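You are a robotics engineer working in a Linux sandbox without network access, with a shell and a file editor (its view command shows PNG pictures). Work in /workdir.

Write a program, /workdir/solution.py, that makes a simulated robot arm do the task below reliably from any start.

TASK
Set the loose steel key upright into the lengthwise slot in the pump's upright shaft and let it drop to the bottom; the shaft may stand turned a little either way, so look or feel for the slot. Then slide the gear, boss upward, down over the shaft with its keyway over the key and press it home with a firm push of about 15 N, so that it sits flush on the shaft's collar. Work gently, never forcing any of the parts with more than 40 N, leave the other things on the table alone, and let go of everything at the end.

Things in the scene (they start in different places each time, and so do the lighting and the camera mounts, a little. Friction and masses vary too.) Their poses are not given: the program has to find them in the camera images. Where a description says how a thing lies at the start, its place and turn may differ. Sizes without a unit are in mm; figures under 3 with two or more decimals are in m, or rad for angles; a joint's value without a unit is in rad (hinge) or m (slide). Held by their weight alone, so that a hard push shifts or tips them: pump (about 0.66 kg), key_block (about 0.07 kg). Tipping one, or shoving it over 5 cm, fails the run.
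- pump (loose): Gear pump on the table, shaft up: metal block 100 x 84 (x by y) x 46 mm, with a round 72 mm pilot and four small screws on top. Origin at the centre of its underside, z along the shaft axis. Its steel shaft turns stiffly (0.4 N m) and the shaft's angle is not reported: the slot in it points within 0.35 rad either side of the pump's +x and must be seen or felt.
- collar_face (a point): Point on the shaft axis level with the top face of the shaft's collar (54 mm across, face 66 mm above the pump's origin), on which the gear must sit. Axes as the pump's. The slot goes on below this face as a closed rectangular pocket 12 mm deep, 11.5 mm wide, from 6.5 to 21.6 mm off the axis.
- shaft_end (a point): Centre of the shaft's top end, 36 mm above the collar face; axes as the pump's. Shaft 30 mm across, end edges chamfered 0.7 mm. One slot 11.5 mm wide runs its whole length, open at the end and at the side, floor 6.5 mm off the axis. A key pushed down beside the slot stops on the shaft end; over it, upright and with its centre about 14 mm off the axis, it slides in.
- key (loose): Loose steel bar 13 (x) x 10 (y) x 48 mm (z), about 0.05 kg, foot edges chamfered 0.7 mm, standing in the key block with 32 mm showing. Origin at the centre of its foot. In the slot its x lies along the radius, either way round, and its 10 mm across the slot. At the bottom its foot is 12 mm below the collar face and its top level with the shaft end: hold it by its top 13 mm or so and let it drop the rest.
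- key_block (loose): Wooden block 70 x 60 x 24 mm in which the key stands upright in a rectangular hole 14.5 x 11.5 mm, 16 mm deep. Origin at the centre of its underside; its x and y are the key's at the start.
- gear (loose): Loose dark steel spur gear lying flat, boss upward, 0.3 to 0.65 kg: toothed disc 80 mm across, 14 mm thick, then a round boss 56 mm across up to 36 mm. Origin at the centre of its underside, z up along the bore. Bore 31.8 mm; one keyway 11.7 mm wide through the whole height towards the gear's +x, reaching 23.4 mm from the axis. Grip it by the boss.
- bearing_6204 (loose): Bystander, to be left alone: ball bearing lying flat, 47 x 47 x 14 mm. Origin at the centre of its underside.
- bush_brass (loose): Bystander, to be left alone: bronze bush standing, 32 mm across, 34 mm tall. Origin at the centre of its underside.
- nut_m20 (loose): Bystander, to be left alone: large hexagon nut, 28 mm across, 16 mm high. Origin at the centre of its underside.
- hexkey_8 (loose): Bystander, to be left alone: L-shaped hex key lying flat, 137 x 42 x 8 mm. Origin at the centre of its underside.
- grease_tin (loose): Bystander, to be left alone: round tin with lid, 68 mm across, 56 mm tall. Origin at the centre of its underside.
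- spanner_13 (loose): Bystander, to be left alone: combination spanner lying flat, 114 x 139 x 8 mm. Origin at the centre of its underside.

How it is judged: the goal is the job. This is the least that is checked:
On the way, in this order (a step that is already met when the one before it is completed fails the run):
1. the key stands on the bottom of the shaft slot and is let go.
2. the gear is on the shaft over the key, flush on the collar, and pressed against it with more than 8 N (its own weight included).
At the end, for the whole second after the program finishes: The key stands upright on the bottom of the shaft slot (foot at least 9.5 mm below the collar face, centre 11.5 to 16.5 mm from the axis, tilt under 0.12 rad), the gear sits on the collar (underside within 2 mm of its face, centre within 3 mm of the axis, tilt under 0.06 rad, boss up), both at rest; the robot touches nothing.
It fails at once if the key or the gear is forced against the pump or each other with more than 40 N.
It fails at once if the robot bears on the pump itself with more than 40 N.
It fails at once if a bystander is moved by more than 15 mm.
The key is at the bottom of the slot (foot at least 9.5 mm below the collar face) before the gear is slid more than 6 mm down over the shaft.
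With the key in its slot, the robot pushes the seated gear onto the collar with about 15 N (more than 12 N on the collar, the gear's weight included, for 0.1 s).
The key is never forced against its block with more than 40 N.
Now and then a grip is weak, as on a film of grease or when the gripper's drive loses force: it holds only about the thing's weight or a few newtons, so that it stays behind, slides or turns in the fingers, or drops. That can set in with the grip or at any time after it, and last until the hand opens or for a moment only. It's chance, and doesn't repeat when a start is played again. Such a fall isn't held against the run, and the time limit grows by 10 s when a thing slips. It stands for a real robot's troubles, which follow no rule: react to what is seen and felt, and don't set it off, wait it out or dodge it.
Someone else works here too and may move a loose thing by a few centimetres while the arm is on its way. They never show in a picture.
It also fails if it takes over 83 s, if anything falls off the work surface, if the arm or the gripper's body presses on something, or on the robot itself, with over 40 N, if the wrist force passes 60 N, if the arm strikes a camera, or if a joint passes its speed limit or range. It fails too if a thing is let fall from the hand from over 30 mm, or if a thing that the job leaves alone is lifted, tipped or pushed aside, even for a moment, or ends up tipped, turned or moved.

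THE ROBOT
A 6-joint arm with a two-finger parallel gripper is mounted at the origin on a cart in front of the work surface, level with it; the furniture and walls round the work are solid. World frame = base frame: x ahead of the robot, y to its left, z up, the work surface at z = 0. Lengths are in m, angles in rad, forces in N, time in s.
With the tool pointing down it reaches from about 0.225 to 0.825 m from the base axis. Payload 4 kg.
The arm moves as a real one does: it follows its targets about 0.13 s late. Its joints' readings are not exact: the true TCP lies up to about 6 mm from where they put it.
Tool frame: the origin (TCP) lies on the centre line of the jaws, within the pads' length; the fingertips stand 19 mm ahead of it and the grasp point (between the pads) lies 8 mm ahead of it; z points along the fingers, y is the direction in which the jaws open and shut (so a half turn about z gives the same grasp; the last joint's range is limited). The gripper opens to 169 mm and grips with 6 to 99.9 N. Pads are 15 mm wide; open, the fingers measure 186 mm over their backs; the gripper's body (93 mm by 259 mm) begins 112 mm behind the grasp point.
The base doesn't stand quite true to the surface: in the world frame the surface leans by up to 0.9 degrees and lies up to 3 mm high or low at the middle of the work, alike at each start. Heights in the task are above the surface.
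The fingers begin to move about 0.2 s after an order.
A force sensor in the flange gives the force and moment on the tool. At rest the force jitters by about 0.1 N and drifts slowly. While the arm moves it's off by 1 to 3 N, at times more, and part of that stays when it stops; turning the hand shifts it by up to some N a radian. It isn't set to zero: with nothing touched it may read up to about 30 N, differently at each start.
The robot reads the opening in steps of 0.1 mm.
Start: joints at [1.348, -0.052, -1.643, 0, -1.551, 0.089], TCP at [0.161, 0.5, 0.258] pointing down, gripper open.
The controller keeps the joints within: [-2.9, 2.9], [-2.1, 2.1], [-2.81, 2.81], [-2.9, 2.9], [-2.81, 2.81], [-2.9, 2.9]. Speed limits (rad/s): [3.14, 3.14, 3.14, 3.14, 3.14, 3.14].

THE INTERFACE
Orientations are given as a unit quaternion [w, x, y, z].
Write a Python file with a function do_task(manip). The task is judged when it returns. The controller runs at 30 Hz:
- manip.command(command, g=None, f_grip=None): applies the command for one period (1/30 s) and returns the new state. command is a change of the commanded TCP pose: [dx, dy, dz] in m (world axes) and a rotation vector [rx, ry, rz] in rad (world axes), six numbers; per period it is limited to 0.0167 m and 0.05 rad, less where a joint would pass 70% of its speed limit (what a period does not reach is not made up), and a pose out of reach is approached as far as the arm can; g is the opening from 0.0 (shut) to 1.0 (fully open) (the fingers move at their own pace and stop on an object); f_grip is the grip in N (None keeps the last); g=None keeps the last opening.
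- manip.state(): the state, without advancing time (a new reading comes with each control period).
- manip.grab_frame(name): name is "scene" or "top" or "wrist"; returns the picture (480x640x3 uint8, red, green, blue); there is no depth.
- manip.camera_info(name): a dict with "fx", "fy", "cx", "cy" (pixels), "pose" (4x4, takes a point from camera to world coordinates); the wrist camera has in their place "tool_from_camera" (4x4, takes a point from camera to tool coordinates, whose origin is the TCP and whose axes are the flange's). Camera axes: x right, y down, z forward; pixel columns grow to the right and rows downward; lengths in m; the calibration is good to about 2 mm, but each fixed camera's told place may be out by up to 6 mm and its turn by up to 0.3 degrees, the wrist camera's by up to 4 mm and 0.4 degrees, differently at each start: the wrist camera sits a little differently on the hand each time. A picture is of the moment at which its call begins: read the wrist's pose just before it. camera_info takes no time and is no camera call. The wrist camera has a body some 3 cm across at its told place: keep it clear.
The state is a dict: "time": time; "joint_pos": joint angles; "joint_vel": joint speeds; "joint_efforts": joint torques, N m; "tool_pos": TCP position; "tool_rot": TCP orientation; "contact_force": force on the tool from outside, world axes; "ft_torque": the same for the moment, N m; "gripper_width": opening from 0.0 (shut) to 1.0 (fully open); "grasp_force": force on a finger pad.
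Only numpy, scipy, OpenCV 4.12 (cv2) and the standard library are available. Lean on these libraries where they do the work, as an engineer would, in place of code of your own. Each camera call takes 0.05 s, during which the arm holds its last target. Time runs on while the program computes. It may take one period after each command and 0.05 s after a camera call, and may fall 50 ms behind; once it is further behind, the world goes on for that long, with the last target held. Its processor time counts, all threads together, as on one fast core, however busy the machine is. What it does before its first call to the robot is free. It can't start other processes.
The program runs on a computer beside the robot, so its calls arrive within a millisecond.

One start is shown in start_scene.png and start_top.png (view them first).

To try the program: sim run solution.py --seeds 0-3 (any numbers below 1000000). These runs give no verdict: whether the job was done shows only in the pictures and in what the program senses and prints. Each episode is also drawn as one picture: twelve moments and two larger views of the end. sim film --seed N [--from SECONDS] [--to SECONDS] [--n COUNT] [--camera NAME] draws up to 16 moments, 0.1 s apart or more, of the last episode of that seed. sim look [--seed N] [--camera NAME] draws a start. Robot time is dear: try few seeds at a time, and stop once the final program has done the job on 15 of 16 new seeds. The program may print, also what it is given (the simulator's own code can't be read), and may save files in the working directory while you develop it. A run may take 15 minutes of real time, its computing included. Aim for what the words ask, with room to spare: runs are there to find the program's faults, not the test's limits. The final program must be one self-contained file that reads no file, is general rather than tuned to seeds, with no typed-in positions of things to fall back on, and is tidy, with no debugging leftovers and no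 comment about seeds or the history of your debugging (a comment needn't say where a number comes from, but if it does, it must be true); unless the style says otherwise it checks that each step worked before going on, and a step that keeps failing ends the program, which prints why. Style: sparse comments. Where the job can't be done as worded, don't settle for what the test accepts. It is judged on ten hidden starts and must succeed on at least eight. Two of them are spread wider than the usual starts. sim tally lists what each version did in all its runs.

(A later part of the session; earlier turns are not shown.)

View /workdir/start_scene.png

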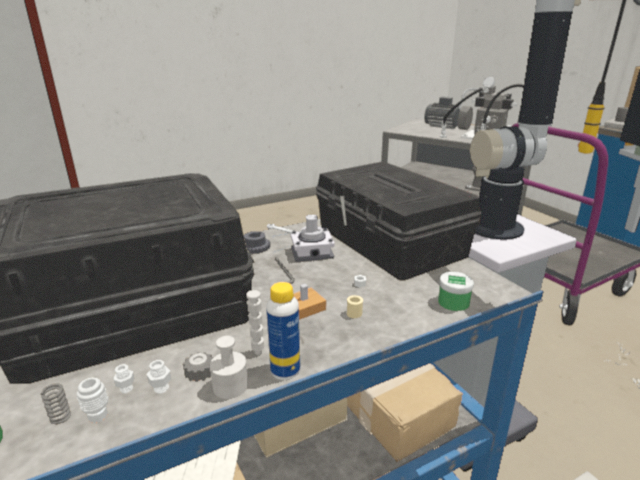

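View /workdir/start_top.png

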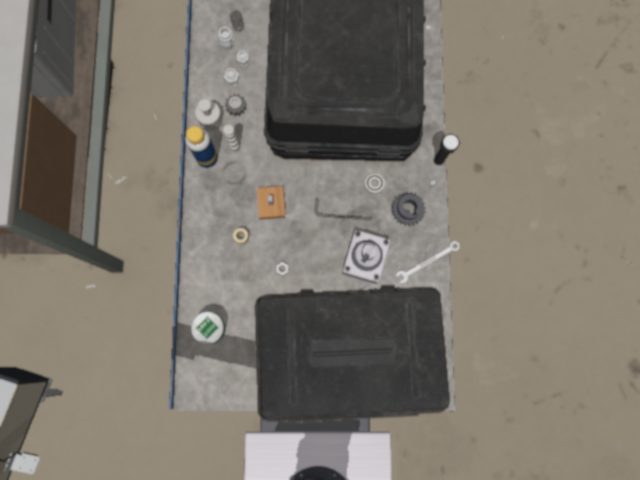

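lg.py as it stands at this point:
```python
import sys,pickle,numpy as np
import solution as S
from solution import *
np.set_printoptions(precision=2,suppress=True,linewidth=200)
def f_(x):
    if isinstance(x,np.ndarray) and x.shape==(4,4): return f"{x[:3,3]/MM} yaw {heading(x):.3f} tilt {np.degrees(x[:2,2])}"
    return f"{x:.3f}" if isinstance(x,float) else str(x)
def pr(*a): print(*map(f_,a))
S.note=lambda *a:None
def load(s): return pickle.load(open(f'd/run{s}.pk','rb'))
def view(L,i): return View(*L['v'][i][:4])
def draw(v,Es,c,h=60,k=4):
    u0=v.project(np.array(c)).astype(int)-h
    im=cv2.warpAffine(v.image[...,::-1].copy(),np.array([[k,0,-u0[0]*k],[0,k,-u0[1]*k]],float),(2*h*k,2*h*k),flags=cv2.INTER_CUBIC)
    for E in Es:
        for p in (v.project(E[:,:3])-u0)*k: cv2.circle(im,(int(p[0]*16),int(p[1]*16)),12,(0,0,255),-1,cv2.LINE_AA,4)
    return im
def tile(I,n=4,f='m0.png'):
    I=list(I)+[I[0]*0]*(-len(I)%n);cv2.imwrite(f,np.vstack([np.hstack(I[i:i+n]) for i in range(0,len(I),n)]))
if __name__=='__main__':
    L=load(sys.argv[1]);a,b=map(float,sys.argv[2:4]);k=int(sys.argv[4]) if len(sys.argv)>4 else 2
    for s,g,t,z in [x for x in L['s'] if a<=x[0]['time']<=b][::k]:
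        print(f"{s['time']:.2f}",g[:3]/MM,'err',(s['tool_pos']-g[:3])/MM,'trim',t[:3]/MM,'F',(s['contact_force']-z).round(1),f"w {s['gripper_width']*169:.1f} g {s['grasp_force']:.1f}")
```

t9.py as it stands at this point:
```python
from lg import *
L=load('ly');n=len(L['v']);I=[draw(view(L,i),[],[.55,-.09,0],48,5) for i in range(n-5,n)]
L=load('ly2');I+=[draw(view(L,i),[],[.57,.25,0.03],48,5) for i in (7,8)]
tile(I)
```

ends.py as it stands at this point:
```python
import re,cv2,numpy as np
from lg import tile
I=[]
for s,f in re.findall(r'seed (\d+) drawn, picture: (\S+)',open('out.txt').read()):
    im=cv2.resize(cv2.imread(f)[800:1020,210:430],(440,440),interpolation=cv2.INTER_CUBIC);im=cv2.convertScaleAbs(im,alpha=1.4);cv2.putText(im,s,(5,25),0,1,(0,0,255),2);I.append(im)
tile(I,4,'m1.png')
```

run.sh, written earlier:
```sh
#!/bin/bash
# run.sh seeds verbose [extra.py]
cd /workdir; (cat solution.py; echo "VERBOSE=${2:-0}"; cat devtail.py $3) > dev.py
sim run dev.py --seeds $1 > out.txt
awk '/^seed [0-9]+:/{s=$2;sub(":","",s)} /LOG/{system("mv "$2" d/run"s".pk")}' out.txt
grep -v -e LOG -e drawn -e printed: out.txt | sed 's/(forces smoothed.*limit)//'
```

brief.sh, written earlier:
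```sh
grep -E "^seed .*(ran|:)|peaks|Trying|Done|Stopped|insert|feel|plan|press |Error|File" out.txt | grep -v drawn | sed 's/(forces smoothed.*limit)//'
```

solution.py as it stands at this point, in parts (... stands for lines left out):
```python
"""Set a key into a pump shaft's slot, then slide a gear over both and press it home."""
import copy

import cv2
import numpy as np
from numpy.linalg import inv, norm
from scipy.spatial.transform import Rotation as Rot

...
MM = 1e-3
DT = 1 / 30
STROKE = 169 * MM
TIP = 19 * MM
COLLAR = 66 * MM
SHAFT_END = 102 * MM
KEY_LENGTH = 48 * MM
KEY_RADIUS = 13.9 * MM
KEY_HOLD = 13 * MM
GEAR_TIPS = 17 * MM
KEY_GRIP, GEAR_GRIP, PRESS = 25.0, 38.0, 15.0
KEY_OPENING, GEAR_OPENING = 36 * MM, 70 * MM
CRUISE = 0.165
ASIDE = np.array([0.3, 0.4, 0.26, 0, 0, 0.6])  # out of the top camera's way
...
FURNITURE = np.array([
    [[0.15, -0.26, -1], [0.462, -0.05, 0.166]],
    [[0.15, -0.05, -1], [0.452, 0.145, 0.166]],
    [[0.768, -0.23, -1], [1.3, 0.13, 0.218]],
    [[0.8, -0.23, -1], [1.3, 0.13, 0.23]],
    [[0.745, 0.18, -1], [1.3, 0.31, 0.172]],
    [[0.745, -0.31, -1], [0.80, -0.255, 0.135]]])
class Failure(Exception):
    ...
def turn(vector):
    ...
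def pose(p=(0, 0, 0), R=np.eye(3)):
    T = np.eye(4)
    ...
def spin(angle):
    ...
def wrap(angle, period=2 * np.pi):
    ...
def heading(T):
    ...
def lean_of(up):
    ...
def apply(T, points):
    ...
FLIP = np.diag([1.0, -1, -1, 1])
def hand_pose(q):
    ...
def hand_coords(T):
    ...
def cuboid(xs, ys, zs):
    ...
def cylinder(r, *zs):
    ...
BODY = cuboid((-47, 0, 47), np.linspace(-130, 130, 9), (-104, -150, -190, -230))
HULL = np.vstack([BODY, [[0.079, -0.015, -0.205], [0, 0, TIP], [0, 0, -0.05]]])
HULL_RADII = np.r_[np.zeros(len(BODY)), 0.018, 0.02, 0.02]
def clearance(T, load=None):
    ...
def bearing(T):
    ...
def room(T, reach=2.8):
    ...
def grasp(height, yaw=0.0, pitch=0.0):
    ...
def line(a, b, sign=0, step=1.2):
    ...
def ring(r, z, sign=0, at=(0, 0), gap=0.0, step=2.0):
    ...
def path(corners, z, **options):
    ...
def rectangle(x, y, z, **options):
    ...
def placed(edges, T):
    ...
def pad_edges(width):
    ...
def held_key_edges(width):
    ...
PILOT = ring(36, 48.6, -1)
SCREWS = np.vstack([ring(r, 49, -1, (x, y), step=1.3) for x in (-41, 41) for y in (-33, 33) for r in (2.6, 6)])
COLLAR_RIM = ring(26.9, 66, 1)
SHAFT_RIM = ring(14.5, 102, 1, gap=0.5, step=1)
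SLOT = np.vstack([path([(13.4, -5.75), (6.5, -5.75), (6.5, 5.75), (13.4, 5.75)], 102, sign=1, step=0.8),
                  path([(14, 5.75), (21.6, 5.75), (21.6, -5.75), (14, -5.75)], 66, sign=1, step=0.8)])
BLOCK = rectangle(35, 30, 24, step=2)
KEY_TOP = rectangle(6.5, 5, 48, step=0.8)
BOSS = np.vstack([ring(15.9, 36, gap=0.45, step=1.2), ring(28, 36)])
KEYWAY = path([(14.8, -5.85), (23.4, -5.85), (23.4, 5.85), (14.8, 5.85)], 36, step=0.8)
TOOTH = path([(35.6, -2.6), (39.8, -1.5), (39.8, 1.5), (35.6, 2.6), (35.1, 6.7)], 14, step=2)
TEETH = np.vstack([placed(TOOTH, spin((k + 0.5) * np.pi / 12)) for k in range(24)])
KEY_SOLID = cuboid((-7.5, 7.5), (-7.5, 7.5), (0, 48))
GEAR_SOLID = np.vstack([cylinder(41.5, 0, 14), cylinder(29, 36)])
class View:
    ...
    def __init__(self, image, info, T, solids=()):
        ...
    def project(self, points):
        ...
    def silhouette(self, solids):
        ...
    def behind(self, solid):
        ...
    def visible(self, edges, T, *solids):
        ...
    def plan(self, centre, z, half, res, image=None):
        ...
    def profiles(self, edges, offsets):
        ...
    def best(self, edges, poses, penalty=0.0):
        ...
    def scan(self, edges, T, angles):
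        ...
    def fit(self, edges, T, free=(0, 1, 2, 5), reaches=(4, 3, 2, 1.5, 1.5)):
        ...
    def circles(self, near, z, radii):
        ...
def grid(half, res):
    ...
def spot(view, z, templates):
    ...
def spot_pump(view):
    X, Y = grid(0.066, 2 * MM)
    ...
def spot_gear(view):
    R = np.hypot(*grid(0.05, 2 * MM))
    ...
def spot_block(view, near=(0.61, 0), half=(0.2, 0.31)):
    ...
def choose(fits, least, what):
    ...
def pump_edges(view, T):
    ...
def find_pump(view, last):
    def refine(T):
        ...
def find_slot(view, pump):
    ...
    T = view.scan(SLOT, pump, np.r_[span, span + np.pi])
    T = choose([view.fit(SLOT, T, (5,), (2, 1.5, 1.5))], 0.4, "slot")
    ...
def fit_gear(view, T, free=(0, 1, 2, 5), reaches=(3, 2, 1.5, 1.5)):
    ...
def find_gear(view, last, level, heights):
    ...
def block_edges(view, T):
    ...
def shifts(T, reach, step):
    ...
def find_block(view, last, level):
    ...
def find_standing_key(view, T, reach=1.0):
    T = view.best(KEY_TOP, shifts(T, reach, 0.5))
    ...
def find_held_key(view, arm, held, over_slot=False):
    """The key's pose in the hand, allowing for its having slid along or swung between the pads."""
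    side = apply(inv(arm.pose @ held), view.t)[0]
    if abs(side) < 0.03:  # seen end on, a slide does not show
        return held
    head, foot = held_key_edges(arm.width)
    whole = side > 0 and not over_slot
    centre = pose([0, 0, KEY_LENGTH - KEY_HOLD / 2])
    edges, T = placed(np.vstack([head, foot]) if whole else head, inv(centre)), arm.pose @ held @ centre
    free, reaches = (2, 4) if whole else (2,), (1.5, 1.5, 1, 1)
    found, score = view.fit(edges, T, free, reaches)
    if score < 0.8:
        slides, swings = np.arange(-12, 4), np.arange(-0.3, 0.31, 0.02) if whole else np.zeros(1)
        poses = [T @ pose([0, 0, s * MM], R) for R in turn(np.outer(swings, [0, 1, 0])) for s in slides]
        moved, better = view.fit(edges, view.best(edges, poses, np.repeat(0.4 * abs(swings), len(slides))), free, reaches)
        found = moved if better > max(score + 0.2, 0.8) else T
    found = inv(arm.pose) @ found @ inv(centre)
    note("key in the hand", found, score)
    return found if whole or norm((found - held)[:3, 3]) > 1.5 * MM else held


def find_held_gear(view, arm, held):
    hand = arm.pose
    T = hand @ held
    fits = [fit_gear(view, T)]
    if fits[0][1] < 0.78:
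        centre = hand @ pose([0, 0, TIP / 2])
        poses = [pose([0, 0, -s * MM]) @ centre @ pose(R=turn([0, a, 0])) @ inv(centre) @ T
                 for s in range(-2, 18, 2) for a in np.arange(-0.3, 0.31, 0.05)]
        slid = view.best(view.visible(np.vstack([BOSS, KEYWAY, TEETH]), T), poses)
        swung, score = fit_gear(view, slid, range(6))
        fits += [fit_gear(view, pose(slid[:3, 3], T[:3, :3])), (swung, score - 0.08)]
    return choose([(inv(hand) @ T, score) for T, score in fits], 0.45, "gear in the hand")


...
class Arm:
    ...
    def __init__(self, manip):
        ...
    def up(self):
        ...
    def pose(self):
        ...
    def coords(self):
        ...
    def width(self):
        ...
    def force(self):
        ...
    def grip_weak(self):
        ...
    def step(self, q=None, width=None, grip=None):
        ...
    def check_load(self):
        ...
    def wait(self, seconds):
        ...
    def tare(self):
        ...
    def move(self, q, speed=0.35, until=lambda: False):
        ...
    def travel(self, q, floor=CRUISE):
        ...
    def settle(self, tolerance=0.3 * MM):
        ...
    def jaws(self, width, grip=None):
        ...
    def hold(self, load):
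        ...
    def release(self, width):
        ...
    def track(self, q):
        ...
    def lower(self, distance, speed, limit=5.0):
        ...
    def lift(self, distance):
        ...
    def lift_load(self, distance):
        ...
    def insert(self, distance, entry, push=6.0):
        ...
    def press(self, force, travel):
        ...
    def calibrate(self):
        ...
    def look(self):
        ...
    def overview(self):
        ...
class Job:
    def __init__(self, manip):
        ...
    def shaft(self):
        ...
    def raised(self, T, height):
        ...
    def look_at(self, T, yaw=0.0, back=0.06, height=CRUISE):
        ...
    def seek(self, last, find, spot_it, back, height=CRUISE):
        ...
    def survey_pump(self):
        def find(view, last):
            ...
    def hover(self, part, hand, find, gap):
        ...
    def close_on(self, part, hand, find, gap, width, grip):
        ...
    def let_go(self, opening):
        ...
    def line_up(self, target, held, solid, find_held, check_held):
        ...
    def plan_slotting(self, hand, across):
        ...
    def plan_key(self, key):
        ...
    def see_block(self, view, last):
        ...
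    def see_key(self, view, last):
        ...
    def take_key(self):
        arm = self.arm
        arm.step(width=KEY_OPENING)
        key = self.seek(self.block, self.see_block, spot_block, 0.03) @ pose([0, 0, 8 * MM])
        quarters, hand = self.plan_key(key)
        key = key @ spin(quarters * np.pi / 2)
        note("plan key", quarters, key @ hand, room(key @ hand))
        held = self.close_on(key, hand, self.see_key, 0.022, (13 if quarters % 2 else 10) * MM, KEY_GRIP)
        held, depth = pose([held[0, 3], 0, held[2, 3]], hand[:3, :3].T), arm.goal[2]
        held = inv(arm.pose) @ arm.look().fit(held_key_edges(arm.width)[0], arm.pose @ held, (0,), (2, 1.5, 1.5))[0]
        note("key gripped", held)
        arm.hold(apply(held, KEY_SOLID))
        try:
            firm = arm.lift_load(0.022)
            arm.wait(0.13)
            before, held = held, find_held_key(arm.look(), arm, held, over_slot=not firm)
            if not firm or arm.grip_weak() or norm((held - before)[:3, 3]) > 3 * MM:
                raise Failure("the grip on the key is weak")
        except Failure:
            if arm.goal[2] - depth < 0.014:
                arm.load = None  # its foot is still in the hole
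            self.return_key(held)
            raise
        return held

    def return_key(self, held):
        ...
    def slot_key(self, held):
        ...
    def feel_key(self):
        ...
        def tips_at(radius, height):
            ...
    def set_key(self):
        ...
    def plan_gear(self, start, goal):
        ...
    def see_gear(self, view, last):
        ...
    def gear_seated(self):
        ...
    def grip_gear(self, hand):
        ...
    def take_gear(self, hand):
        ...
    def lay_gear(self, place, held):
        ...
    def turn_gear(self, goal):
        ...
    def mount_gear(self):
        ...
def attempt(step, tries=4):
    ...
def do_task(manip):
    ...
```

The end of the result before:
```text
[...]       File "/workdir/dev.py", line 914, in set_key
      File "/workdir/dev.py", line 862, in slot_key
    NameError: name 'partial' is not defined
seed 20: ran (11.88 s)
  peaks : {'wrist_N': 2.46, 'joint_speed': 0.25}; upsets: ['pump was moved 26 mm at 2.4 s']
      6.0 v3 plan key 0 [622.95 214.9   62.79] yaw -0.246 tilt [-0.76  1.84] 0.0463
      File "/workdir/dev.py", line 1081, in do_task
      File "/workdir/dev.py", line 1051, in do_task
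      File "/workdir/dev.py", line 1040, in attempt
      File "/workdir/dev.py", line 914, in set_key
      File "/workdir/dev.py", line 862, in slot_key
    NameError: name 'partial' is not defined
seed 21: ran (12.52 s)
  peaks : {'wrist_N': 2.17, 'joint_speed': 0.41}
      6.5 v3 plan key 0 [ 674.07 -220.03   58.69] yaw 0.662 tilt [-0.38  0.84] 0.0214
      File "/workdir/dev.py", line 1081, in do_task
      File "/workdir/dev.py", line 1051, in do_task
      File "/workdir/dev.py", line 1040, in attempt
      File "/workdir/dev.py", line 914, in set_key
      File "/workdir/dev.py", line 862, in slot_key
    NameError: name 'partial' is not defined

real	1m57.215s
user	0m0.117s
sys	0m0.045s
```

```bash
cd /workdir; sed -i 's/^import copy$/import copy\nfrom functools import partial/' solution.py; wc -l solution.py; grep -c "^class\|^def" solution.py; grep "^class\|^def" solution.py | sort | uniq -d
cat > lint.py <<'E'
import dis,builtins,types,re,solution as S
src=open('solution.py').read();bad=set()
def go(c):
    for i in dis.get_instructions(c):
        if i.opname=='LOAD_GLOBAL' and not hasattr(S,i.argval) and not hasattr(builtins,i.argval):bad.add(i.argval)
    for k in c.co_consts:
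        if isinstance(k,types.CodeType):go(k)
go(compile(src,'s','exec'));bad.discard('note')
for n in re.findall(r'\b(?:self|arm|view)\.(\w+)\(',src):
    if f'def {n}(' not in src:bad.add(n)
assert not bad,bad
E
sed -i 's#^cd /workdir; #cd /workdir; python3 lint.py || exit 1; #' run.sh; python3 lint.py
cat > t9.py <<'E'
from lg import *
I=[]
for s in (3,11,13,15,18,20,17,4):
    L=load(s);v=view(L,2);n=[x[2] for x in L['n'] if x[1]==2];P,A,T=n[0][1],n[1][1],n[2][1];pr(s,A,T)
    I.append(draw(v,[placed(np.vstack([SHAFT_RIM,SLOT,COLLAR_RIM,PILOT]),T)],apply(T,[0,0,.08]),48,5))
tile(I)
E
python3 t9.py
```

View /workdir/m0.png

```text
1055 solution.py
45
3 [611.9  101.56  -0.22] yaw 2.958 tilt [ 0.87 -1.03] [611.9  101.7   -0.48] yaw 2.954 tilt [ 0.87 -1.18]
11 [583.     6.51  -1.67] yaw 2.426 tilt [ 0.66 -0.22] [582.99   6.59  -1.79] yaw 2.422 tilt [ 0.69 -0.34]
13 [637.41  13.28  -0.7 ] yaw 2.619 tilt [ 1.02 -0.36] [637.8   13.37  -0.67] yaw 2.618 tilt [ 0.58 -0.45]
15 [572.46  67.98  -1.01] yaw 2.734 tilt [ 0.91 -1.36] [572.52  67.76  -1.2 ] yaw 2.744 tilt [ 0.84 -1.12]
18 [617.83 126.48  -0.86] yaw 3.056 tilt [-0.01 -0.76] [617.82 126.6   -1.04] yaw 3.053 tilt [ 0.03 -0.89]
20 [612.88  64.84  -0.61] yaw 3.096 tilt [ 0.8  -1.61] [612.91  65.04  -0.61] yaw 3.096 tilt [ 0.76 -1.84]
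17 [611.9  -96.57  -2.17] yaw 2.812 tilt [ 0.61 -0.83] [612.25 -96.65  -2.67] yaw 2.811 tilt [ 0.25 -0.77]
Traceback (most recent call last):
  File "/workdir/t9.py", line 4, in <module>
    L=load(s);v=view(L,2);n=[x[2] for x in L['n'] if x[1]==2];P,A,T=n[0][1],n[1][1],n[2][1];pr(s,A,T)
                                                                                    ~^^^
IndexError: list index out of range
```

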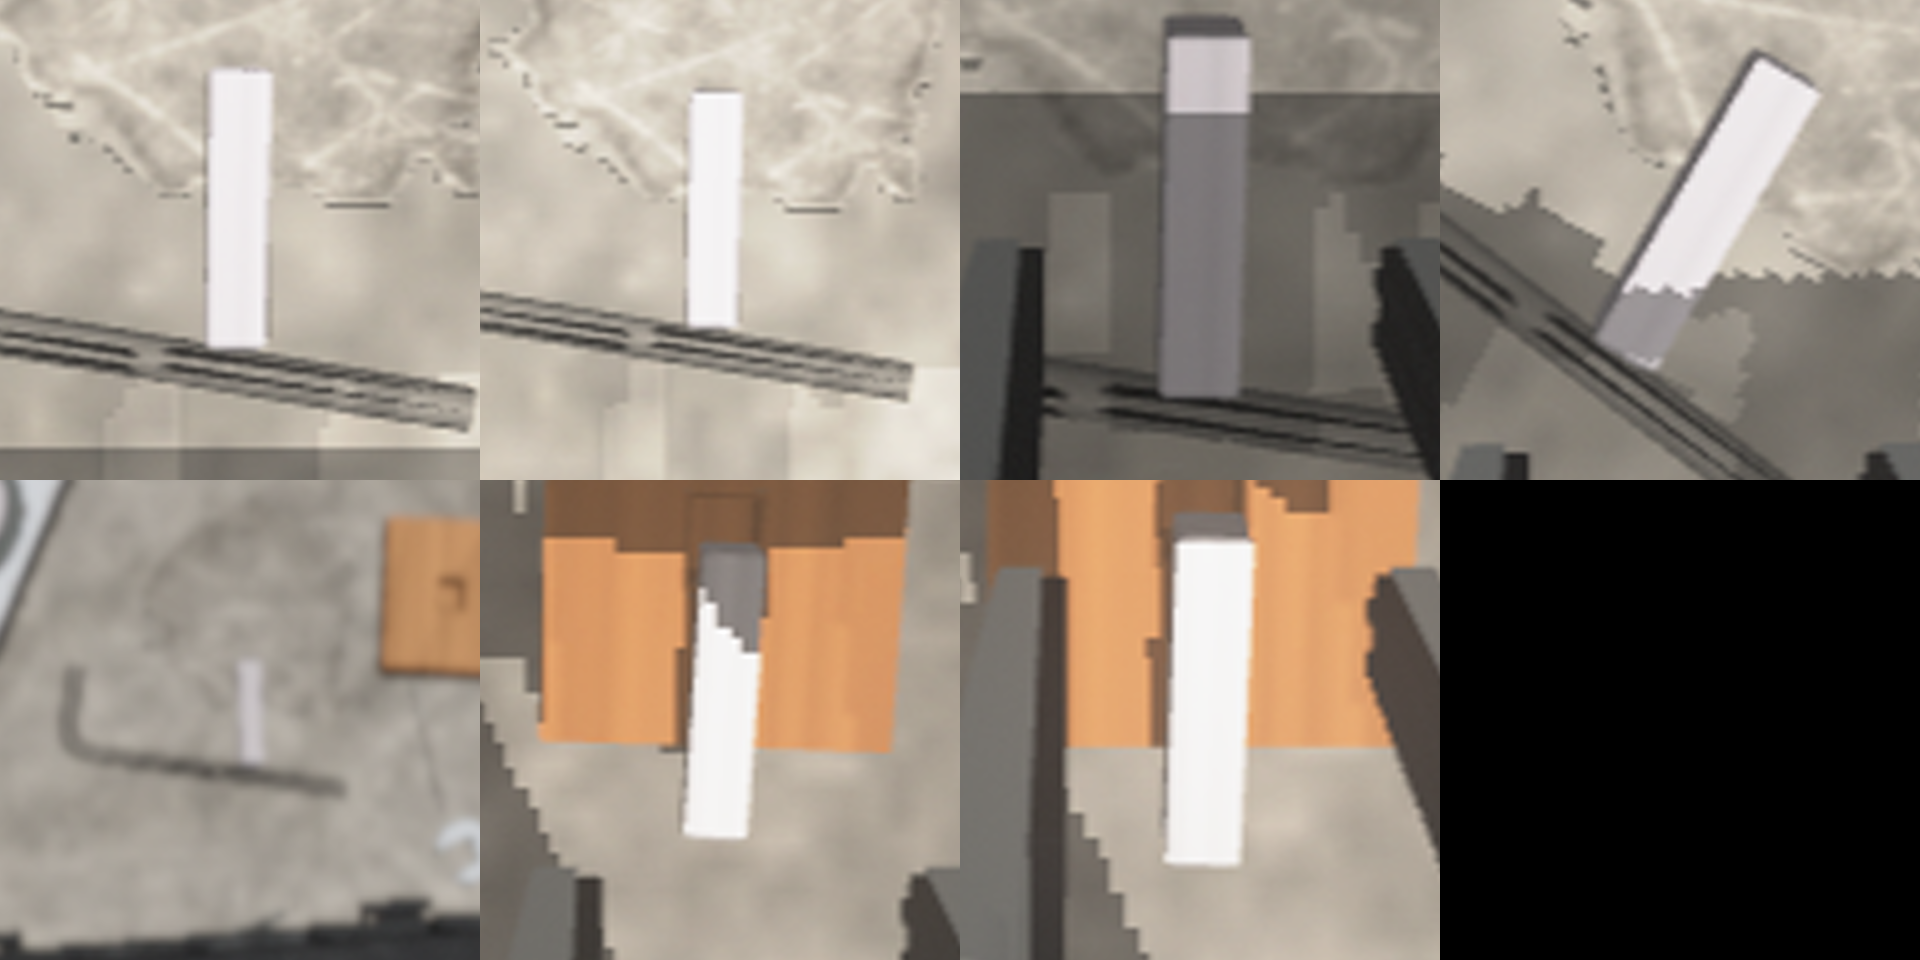

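```bash
cd /workdir; ./run.sh 16-21 1 > /dev/null; sh brief.sh; python3 ends.py
```

View /workdir/m1.png

```text
seed 16: ran (38.49 s, 0.06 s of it while the program computed)
  peaks : {'wrist_N': 16.54, 'joint_speed': 0.47}; upsets: ['pump was moved 20 mm at 2.4 s']
      6.7 v3 plan key 0 [489.14 200.95  64.41] yaw -0.179 tilt [-24.83   5.36] 0.0199
     17.8 v8 insert 0.0367 0.0370 0.0000 [ 0.53  0.46 -0.25]
     17.8 v9 stuck? 1.0000 0.3182
     21.1 v10 feel 0.0008
     23.4 v11 plan gear [ 676.12 -186.56   34.44] yaw 0.094 tilt [-0.37  0.84] 0.0071
     34.2 v16 insert 0.0364 0.0370 0.0000 [-0.49  0.75 -1.01]
     35.7 v16 press 0.0090 [-4.86 -0.03 19.95]
    Done: the key is in its slot and the gear is pressed home.
seed 17: ran (41.24 s, 0.11 s of it while the program computed)
  peaks : {'wrist_N': 15.6, 'joint_speed': 0.41}
      7.4 v3 plan key 0 [572.38 225.33  63.21] yaw -0.823 tilt [-0.25  0.77] 0.0251
     19.3 v8 insert 0.0366 0.0370 0.0000 [-0.73  0.06 -0.27]
     19.3 v9 stuck? 0.9091 0.7273
     22.1 v10 feel 0.0009
     24.2 v11 plan gear [ 618.04 -239.64   34.71] yaw -0.197 tilt [-0.25  0.77] 0.0551
     36.8 v16 insert 0.0363 0.0370 0.0000 [0.61 0.51 0.42]
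     38.4 v16 press 0.0109 [-4.57  1.14 18.68]
    Done: the key is in its slot and the gear is pressed home.
seed 18: ran (38.03 s, 0.07 s of it while the program computed)
  peaks : {'wrist_N': 16.41, 'joint_speed': 0.41}; upsets: ['pump was moved 35 mm at 2.8 s']
      5.5 v3 plan key 0 [621.04 243.63  63.04] yaw 0.559 tilt [-0.03  0.89] 0.0277
     16.4 v8 insert 0.0366 0.0371 0.0000 [-0.8   0.09 -0.39]
     16.4 v9 stuck? 1.0000 0.4545
     19.2 v10 feel 0.0009
     22.3 v11 plan gear [ 642.62 -249.82   33.92] yaw -0.110 tilt [-0.03  0.89] 0.0345
     33.5 v16 insert 0.0368 0.0370 0.0000 [ 0.62  0.6  -1.21]
     35.2 v16 press 0.0103 [-4.62 -1.03 21.01]
    Done: the key is in its slot and the gear is pressed home.
seed 19: ran (49.08 s, 0.07 s of it while the program computed)
  peaks : {'wrist_N': 15.28, 'joint_speed': 0.48}
      6.5 v3 plan key 0 [630.1  133.49  63.63] yaw -0.516 tilt [ 7.24 -3.17] 0.0238
    Trying again: the grip on the key is weak.
     13.2 v7 plan key 0 [630.08 133.77  63.8 ] yaw -0.519 tilt [ 7.23 -3.19] 0.0236
    Trying again: the grip on the key is weak.
     19.6 v11 plan key 0 [630.09 133.78  63.92] yaw -0.519 tilt [ 7.23 -3.19] 0.0236
     29.9 v16 insert 0.0359 0.0362 0.0000 [-0.35 -0.97 -0.84]
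     29.9 v17 stuck? 1.0000 0.4091
     32.9 v18 feel 0.0007
     34.9 v19 plan gear [ 652.87 -191.63   33.8 ] yaw -0.003 tilt [-0.22  1.05] 0.0229
     45.4 v24 insert 0.0364 0.0370 0.0000 [ 0.31 -0.37  0.11]
     46.2 v24 press 0.0035 [-4.95 -0.46 19.65]
    Done: the key is in its slot and the gear is pressed home.
seed 20: ran (39.0 s, 0.07 s of it while the program computed)
  peaks : {'wrist_N': 15.87, 'joint_speed': 0.4}; upsets: ['pump was moved 26 mm at 2.4 s']
      6.0 v3 plan key 0 [622.95 214.9   62.79] yaw -0.246 tilt [-0.76  1.84] 0.0463
     16.7 v8 insert 0.0366 0.0372 0.0000 [ 0.3  -0.21 -0.58]
     16.7 v9 stuck? 0.9545 0.4091
     19.6 v10 feel 0.0004
     21.7 v11 plan gear [552.61 -96.09  34.4 ] yaw 0.153 tilt [-0.76  1.84] 0.0358
     34.6 v16 insert 0.0363 0.0370 0.0000 [-0.92  1.08  0.91]
     36.1 v16 press 0.0094 [-3.52 -0.8  19.7 ]
    Done: the key is in its slot and the gear is pressed home.
seed 21: ran (39.07 s, 0.07 s of it while the program computed)
  peaks : {'wrist_N': 15.38, 'joint_speed': 0.58}
      6.5 v3 plan key 0 [ 674.07 -220.03   58.69] yaw 0.662 tilt [-0.38  0.84] 0.0214
     17.6 v8 insert 0.0362 0.0366 0.0000 [-0.6   0.37 -0.26]
     17.6 v9 stuck? 0.8182 0.4545
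     20.5 v10 feel 0.0005
     22.5 v11 plan gear [608.73 132.74  36.32] yaw -1.062 tilt [-0.38  0.84] 0.0210
     34.4 v16 insert 0.0364 0.0370 0.0000 [ 0.31 -0.63 -1.49]
     36.2 v16 press 0.0123 [-3.49  0.02 21.26]
    Done: the key is in its slot and the gear is pressed home.
```

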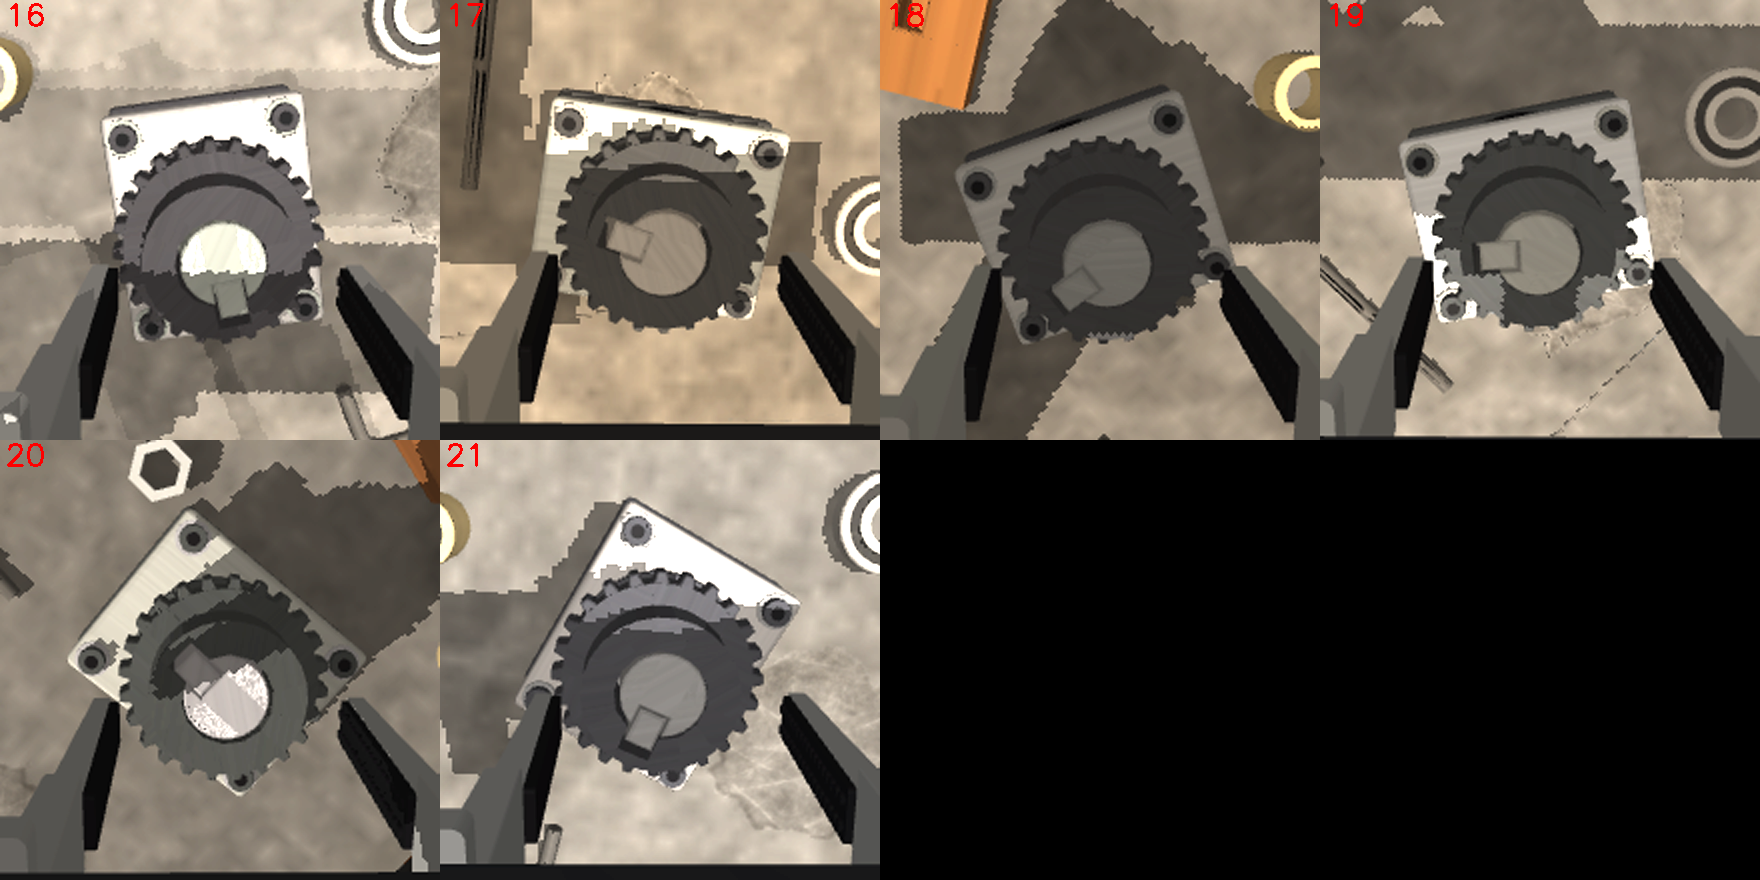

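```bash
cd /workdir; sed -n '/^seed 19:/,/^seed 20:/p' out.txt | cut -c1-120; python3 lg.py 19 9.5 13 4
cat > t9.py <<'E'
from lg import *
I=[];L=load(19)
for i in (5,6,10,14):
    v=view(L,i);T=L['v'][i][4]@[x[2] for x in L['n'] if x[1]==i and x[2][0] in('key in the hand','key gripped')][0][1]
    I.append(draw(v,[placed(np.vstack(held_key_edges(.01)),T)],apply(T,[0,0,.03]),40,6))
for i in (22,23,24,25):
    v=view(L,i);T=[x[2] for x in L['n'] if x[1]<=i and x[2][0]=='pump'][-1][1];H=[x[2] for x in L['n'] if x[1]<=i and x[2][0]=='gear in the hand'][-1][1]
    I.append(draw(v,[placed(pump_edges(v.behind(apply(L['v'][i][4]@H,GEAR_SOLID)),T),T)],apply(T,[0,0,.06]),120,2))
tile(I)
E
python3 t9.py
```

View /workdir/m0.png

```text
seed 19: ran (49.08 s, 0.07 s of it while the program computed)
  peaks (forces smoothed over 0.04 s; joint_speed as a share of its limit): {'wrist_N': 15.28, 'joint_speed': 0.48}
  printed:
      0.0 v0 pair of finger pads [-0.15 -1.73 -1.17] yaw 0.006 tilt [0. 0.] 0.8254
      4.6 v2 pump [600.22 -54.95  -1.65] yaw -0.437 tilt [0. 0.] 0.8515
      4.6 v2 slot [599.92 -53.62  -1.28] yaw 2.551 tilt [ 0.35 -1.53] 0.7903
      4.6 v2 slot [600.03 -54.05  -1.4 ] yaw 2.576 tilt [ 0.22 -1.05] 0.9677
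      6.5 v3 key block [631.36 133.8    0.71] yaw -0.514 tilt [ 0.22 -1.05] 0.8848
      6.5 v3 plan key 0 [630.1  133.49  63.63] yaw -0.516 tilt [ 7.24 -3.17] 0.0238
      8.7 v4 key block [631.06 132.46  -0.01] yaw -0.512 tilt [ 0.22 -1.05] 0.9145
      8.7 v4 key [631.33 132.42   7.99] yaw -0.512 tilt [ 0.22 -1.05] 1.0000
     10.2 v5 key gripped [-6.68  0.   55.15] yaw -0.000 tilt [8.56 0.  ]
     10.5 v6 key in the hand [-6.79  0.   55.85] yaw 0.000 tilt [ 8.56 -0.  ] 1.0000
    Trying again: the grip on the key is weak.
     13.2 v7 key block [631.33 134.07   0.89] yaw -0.516 tilt [ 0.22 -1.05] 0.9769
     13.2 v7 plan key 0 [630.08 133.77  63.8 ] yaw -0.519 tilt [ 7.23 -3.19] 0.0236
     15.1 v8 key block [631.2  132.47   0.57] yaw -0.512 tilt [ 0.22 -1.05] 0.9322
     15.1 v8 key [631.6  132.6    8.58] yaw -0.512 tilt [ 0.22 -1.05] 0.8571
     16.6 v9 key gripped [-6.75  0.   54.96] yaw -0.000 tilt [ 8.56 -0.  ]
     16.8 v10 key in the hand [-6.75  0.   54.99] yaw -0.000 tilt [ 8.56 -0.  ] 0.9091
    Trying again: the grip on the key is weak.
     19.6 v11 key block [631.34 134.08   1.  ] yaw -0.516 tilt [ 0.22 -1.05] 0.9846
     19.6 v11 plan key 0 [630.09 133.78  63.92] yaw -0.519 tilt [ 7.23 -3.19] 0.0236
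     21.4 v12 key block [631.23 132.48   0.73] yaw -0.512 tilt [ 0.22 -1.05] 0.9492
     21.4 v12 key [631.78 132.65   8.73] yaw -0.512 tilt [ 0.22 -1.05] 0.9821
     22.9 v13 key gripped [-6.75 -0.   54.8 ] yaw -0.000 tilt [8.56 0.  ]
     23.8 v14 key in the hand [-7.05 -0.   54.55] yaw -0.000 tilt [9.03 0.  ] 1.0000
     25.9 v15 key in the hand [-6.93 -0.   54.2 ] yaw -0.000 tilt [ 8.93 -0.  ] 0.9706
     25.9 v15 pump [600.17 -53.77  -1.62] yaw -0.436 tilt [ 0.22 -1.05] 0.9580
     26.9 v16 key in the hand [-6.82 -0.   53.52] yaw -0.000 tilt [8.93 0.  ] 0.8636
     26.9 v16 pump [600.13 -54.36  -2.62] yaw -0.436 tilt [ 0.22 -1.05] 0.9295
     29.9 v16 insert 0.0359 0.0362 0.0000 [-0.35 -0.97 -0.84]
     29.9 v17 stuck? 1.0000 0.4091
     31.5 v18 pump [600.08 -54.    -1.27] yaw -0.437 tilt [ 0.22 -1.05] 0.9207
     32.9 v18 feel 0.0007
     34.9 v19 gear [ 652.74 -190.97   -2.19] yaw 1.638 tilt [ 0.22 -1.05] 0.7396
     34.9 v19 seat [-117.98   87.26    1.79] yaw -0.936 tilt [-0.  0.]
     34.9 v19 plan gear [ 652.87 -191.63   33.8 ] yaw -0.003 tilt [-0.22  1.05] 0.0229
     36.6 v20 gear [ 652.17 -192.13   -2.67] yaw 1.641 tilt [ 0.22 -1.05] 0.7733
     38.3 v21 gear in the hand [-0.12 -0.13 35.69] yaw -1.645 tilt [0.05 0.06] 0.8760
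     39.0 v22 gear in the hand [-0.15 -0.13 35.81] yaw -1.644 tilt [0.05 0.06] 0.8889
     41.5 v23 gear in the hand [-0.08 -0.12 35.73] yaw -1.644 tilt [0.05 0.06] 0.8812
     41.5 v23 pump [600.31 -53.57  -1.11] yaw -0.436 tilt [ 0.22 -1.05] 0.9484
     42.5 v24 gear in the hand [-0.13 -0.1  35.83] yaw -1.644 tilt [0.05 0.06] 0.9119
     42.5 v24 pump [599.91 -54.06  -0.78] yaw -0.437 tilt [ 0.22 -1.05] 0.9455
     45.4 v24 insert 0.0364 0.0370 0.0000 [ 0.31 -0.37  0.11]
     46.2 v24 press 0.0035 [-4.95 -0.46 19.65]
     46.4 v24 pressed at [-0.58 -0.3  71.07] yaw 0.002 tilt [0.27 0.11]
     47.6 v25 gear [600.8  -54.78  63.47] yaw 2.593 tilt [ 0.22 -1.05] 0.7859
     47.6 v25 pump [600.06 -54.18  -0.92] yaw -0.436 tilt [ 0.22 -1.05] 0.8651
     47.6 v25 seat [-0.11 -0.77 64.43] yaw 0.017 tilt [-0.  0.]
    Done: the key is in its slot and the gear is pressed home.
    LOG /workdir/d/r9725976245108.pk
seed 20: ran (39.0 s, 0.07 s of it while the program computed)
9.52 [630.05 132.22  64.91] err [ 0.16 -0.11  6.06] trim [-1.81  0.73  0.37] F [0.2 0.  0.5] w 36.1 g 0.0
9.65 [630.05 132.26  62.91] err [-0.17 -0.1   2.49] trim [-1.82  0.73  0.37] F [ 0.9  0.1 -0.1] w 36.1 g 0.0
9.78 [630.05 132.26  62.91] err [-0.21 -0.06  0.63] trim [-1.78  0.75  0.37] F [ 0.1 -0.1  0.5] w 36.1 g 0.0
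9.92 [630.05 132.26  62.91] err [ 0.01 -0.18  0.57] trim [-1.78  0.75  0.37] F [ 0.4 -0.4  0.8] w 36.1 g 0.0
10.05 [630.05 132.26  62.91] err [ 0.07 -0.29  0.6 ] trim [-1.78  0.75  0.37] F [ 0.7 -0.8  0.5] w 12.6 g 0.0
10.18 [630.05 132.26  62.91] err [ 0.09 -0.31  0.61] trim [-1.78  0.75  0.37] F [ 0.4 -0.6  0.7] w 9.7 g 25.0
10.37 [630.17 131.86  63.54] err [ 0.01 -0.01  0.  ] trim [-1.78  0.75  0.37] F [ 0.1 -0.6  0.6] w 9.9 g 1.8
10.55 [630.17 131.86  63.54] err [ 0.06 -0.24  0.01] trim [-1.78  0.75  0.37] F [ 0.3 -0.4  0.3] w 9.9 g 1.7
10.68 [630.17 131.86  63.54] err [ 0.08 -0.29  0.01] trim [-1.78  0.75  0.37] F [ 0.4 -0.1  0.3] w 9.9 g 1.7
10.82 [630.17 131.86  63.54] err [ 0.09 -0.36  0.01] trim [-1.78  0.75  0.37] F [-0.1  0.1 -0. ] w 25.5 g 0.0
10.95 [630.17 131.86  63.54] err [ 0.09 -0.4   0.01] trim [-1.78  0.75  0.37] F [ 0.  -0.   0.2] w 35.3 g 0.0
11.08 [630.17 131.86  63.54] err [ 0.1  -0.42  0.01] trim [-1.78  0.75  0.37] F [ 0.4 -0.2  0.1] w 35.9 g 0.0
11.22 [630.18 131.82  65.85] err [-0.02 -0.42 -2.31] trim [-1.78  0.75  0.37] F [ 0.2 -0.2  0.7] w 36.1 g 0.0
11.35 [630.24 131.54  81.04] err [ -2.07  -1.12 -14.93] trim [-1.78  0.75  0.37] F [ 0.   0.2 -1.9] w 36.1 g 0.0
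11.48 [630.31 131.22  98.66] err [ -1.03  -1.05 -16.37] trim [-1.78  0.75  0.37] F [-0.6 -0.7 -0.1] w 36.1 g 0.0
11.62 [630.32 131.13 103.53] err [ 0.54 -0.53 -4.47] trim [-1.78  0.75  0.37] F [ 0.2 -0.7  2.3] w 36.1 g 0.0
11.75 [630.32 131.13 105.71] err [ 0.32 -0.43 -1.8 ] trim [-1.78  0.75  0.37] F [ 0.6 -0.5 -0. ] w 36.1 g 0.0
11.88 [630.32 131.13 121.87] err [ -0.71  -0.61 -13.89] trim [-1.78  0.75  0.37] F [-0.  -0.6 -2.1] w 36.1 g 0.0
12.02 [630.32 131.13 146.66] err [ -0.39  -0.56 -21.33] trim [-1.78  0.75  0.37] F [-0.5 -0.6 -2.6] w 36.1 g 0.0
12.15 [630.32 131.13 162.82] err [  0.64  -0.35 -13.74] trim [-1.78  0.75  0.37] F [ 0.7 -0.1  0.6] w 36.1 g 0.0
12.28 [630.3  131.13 165.  ] err [ 0.91 -0.25 -1.73] trim [-1.78  0.75  0.37] F [ 0.4 -0.3  0.6] w 36.1 g 0.0
12.42 [627.95 131.23 165.  ] err [ 2.05 -0.33  0.42] trim [-1.78  0.75  0.37] F [ 0.1  0.5 -0.5] w 36.1 g 0.0
12.55 [620.57 131.57 165.  ] err [ 6.   -0.43  1.78] trim [-1.78  0.75  0.37] F [1.6 0.5 0.5] w 36.1 g 0.0
12.68 [610.81 132.01 165.  ] err [ 8.36 -0.59  2.24] trim [-1.78  0.75  0.37] F [ 0.2 -0.8 -0.1] w 36.1 g 0.0
12.82 [603.43 132.35 165.  ] err [ 6.82 -0.72  2.27] trim [-1.78  0.75  0.37] F [ 2.  -0.6  0.1] w 36.1 g 0.0
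12.95 [601.08 132.45 165.  ] err [ 2.8  -0.77  2.26] trim [-1.78  0.75  0.37] F [ 1.4 -0.1 -0.2] w 36.1 g 0.0
```

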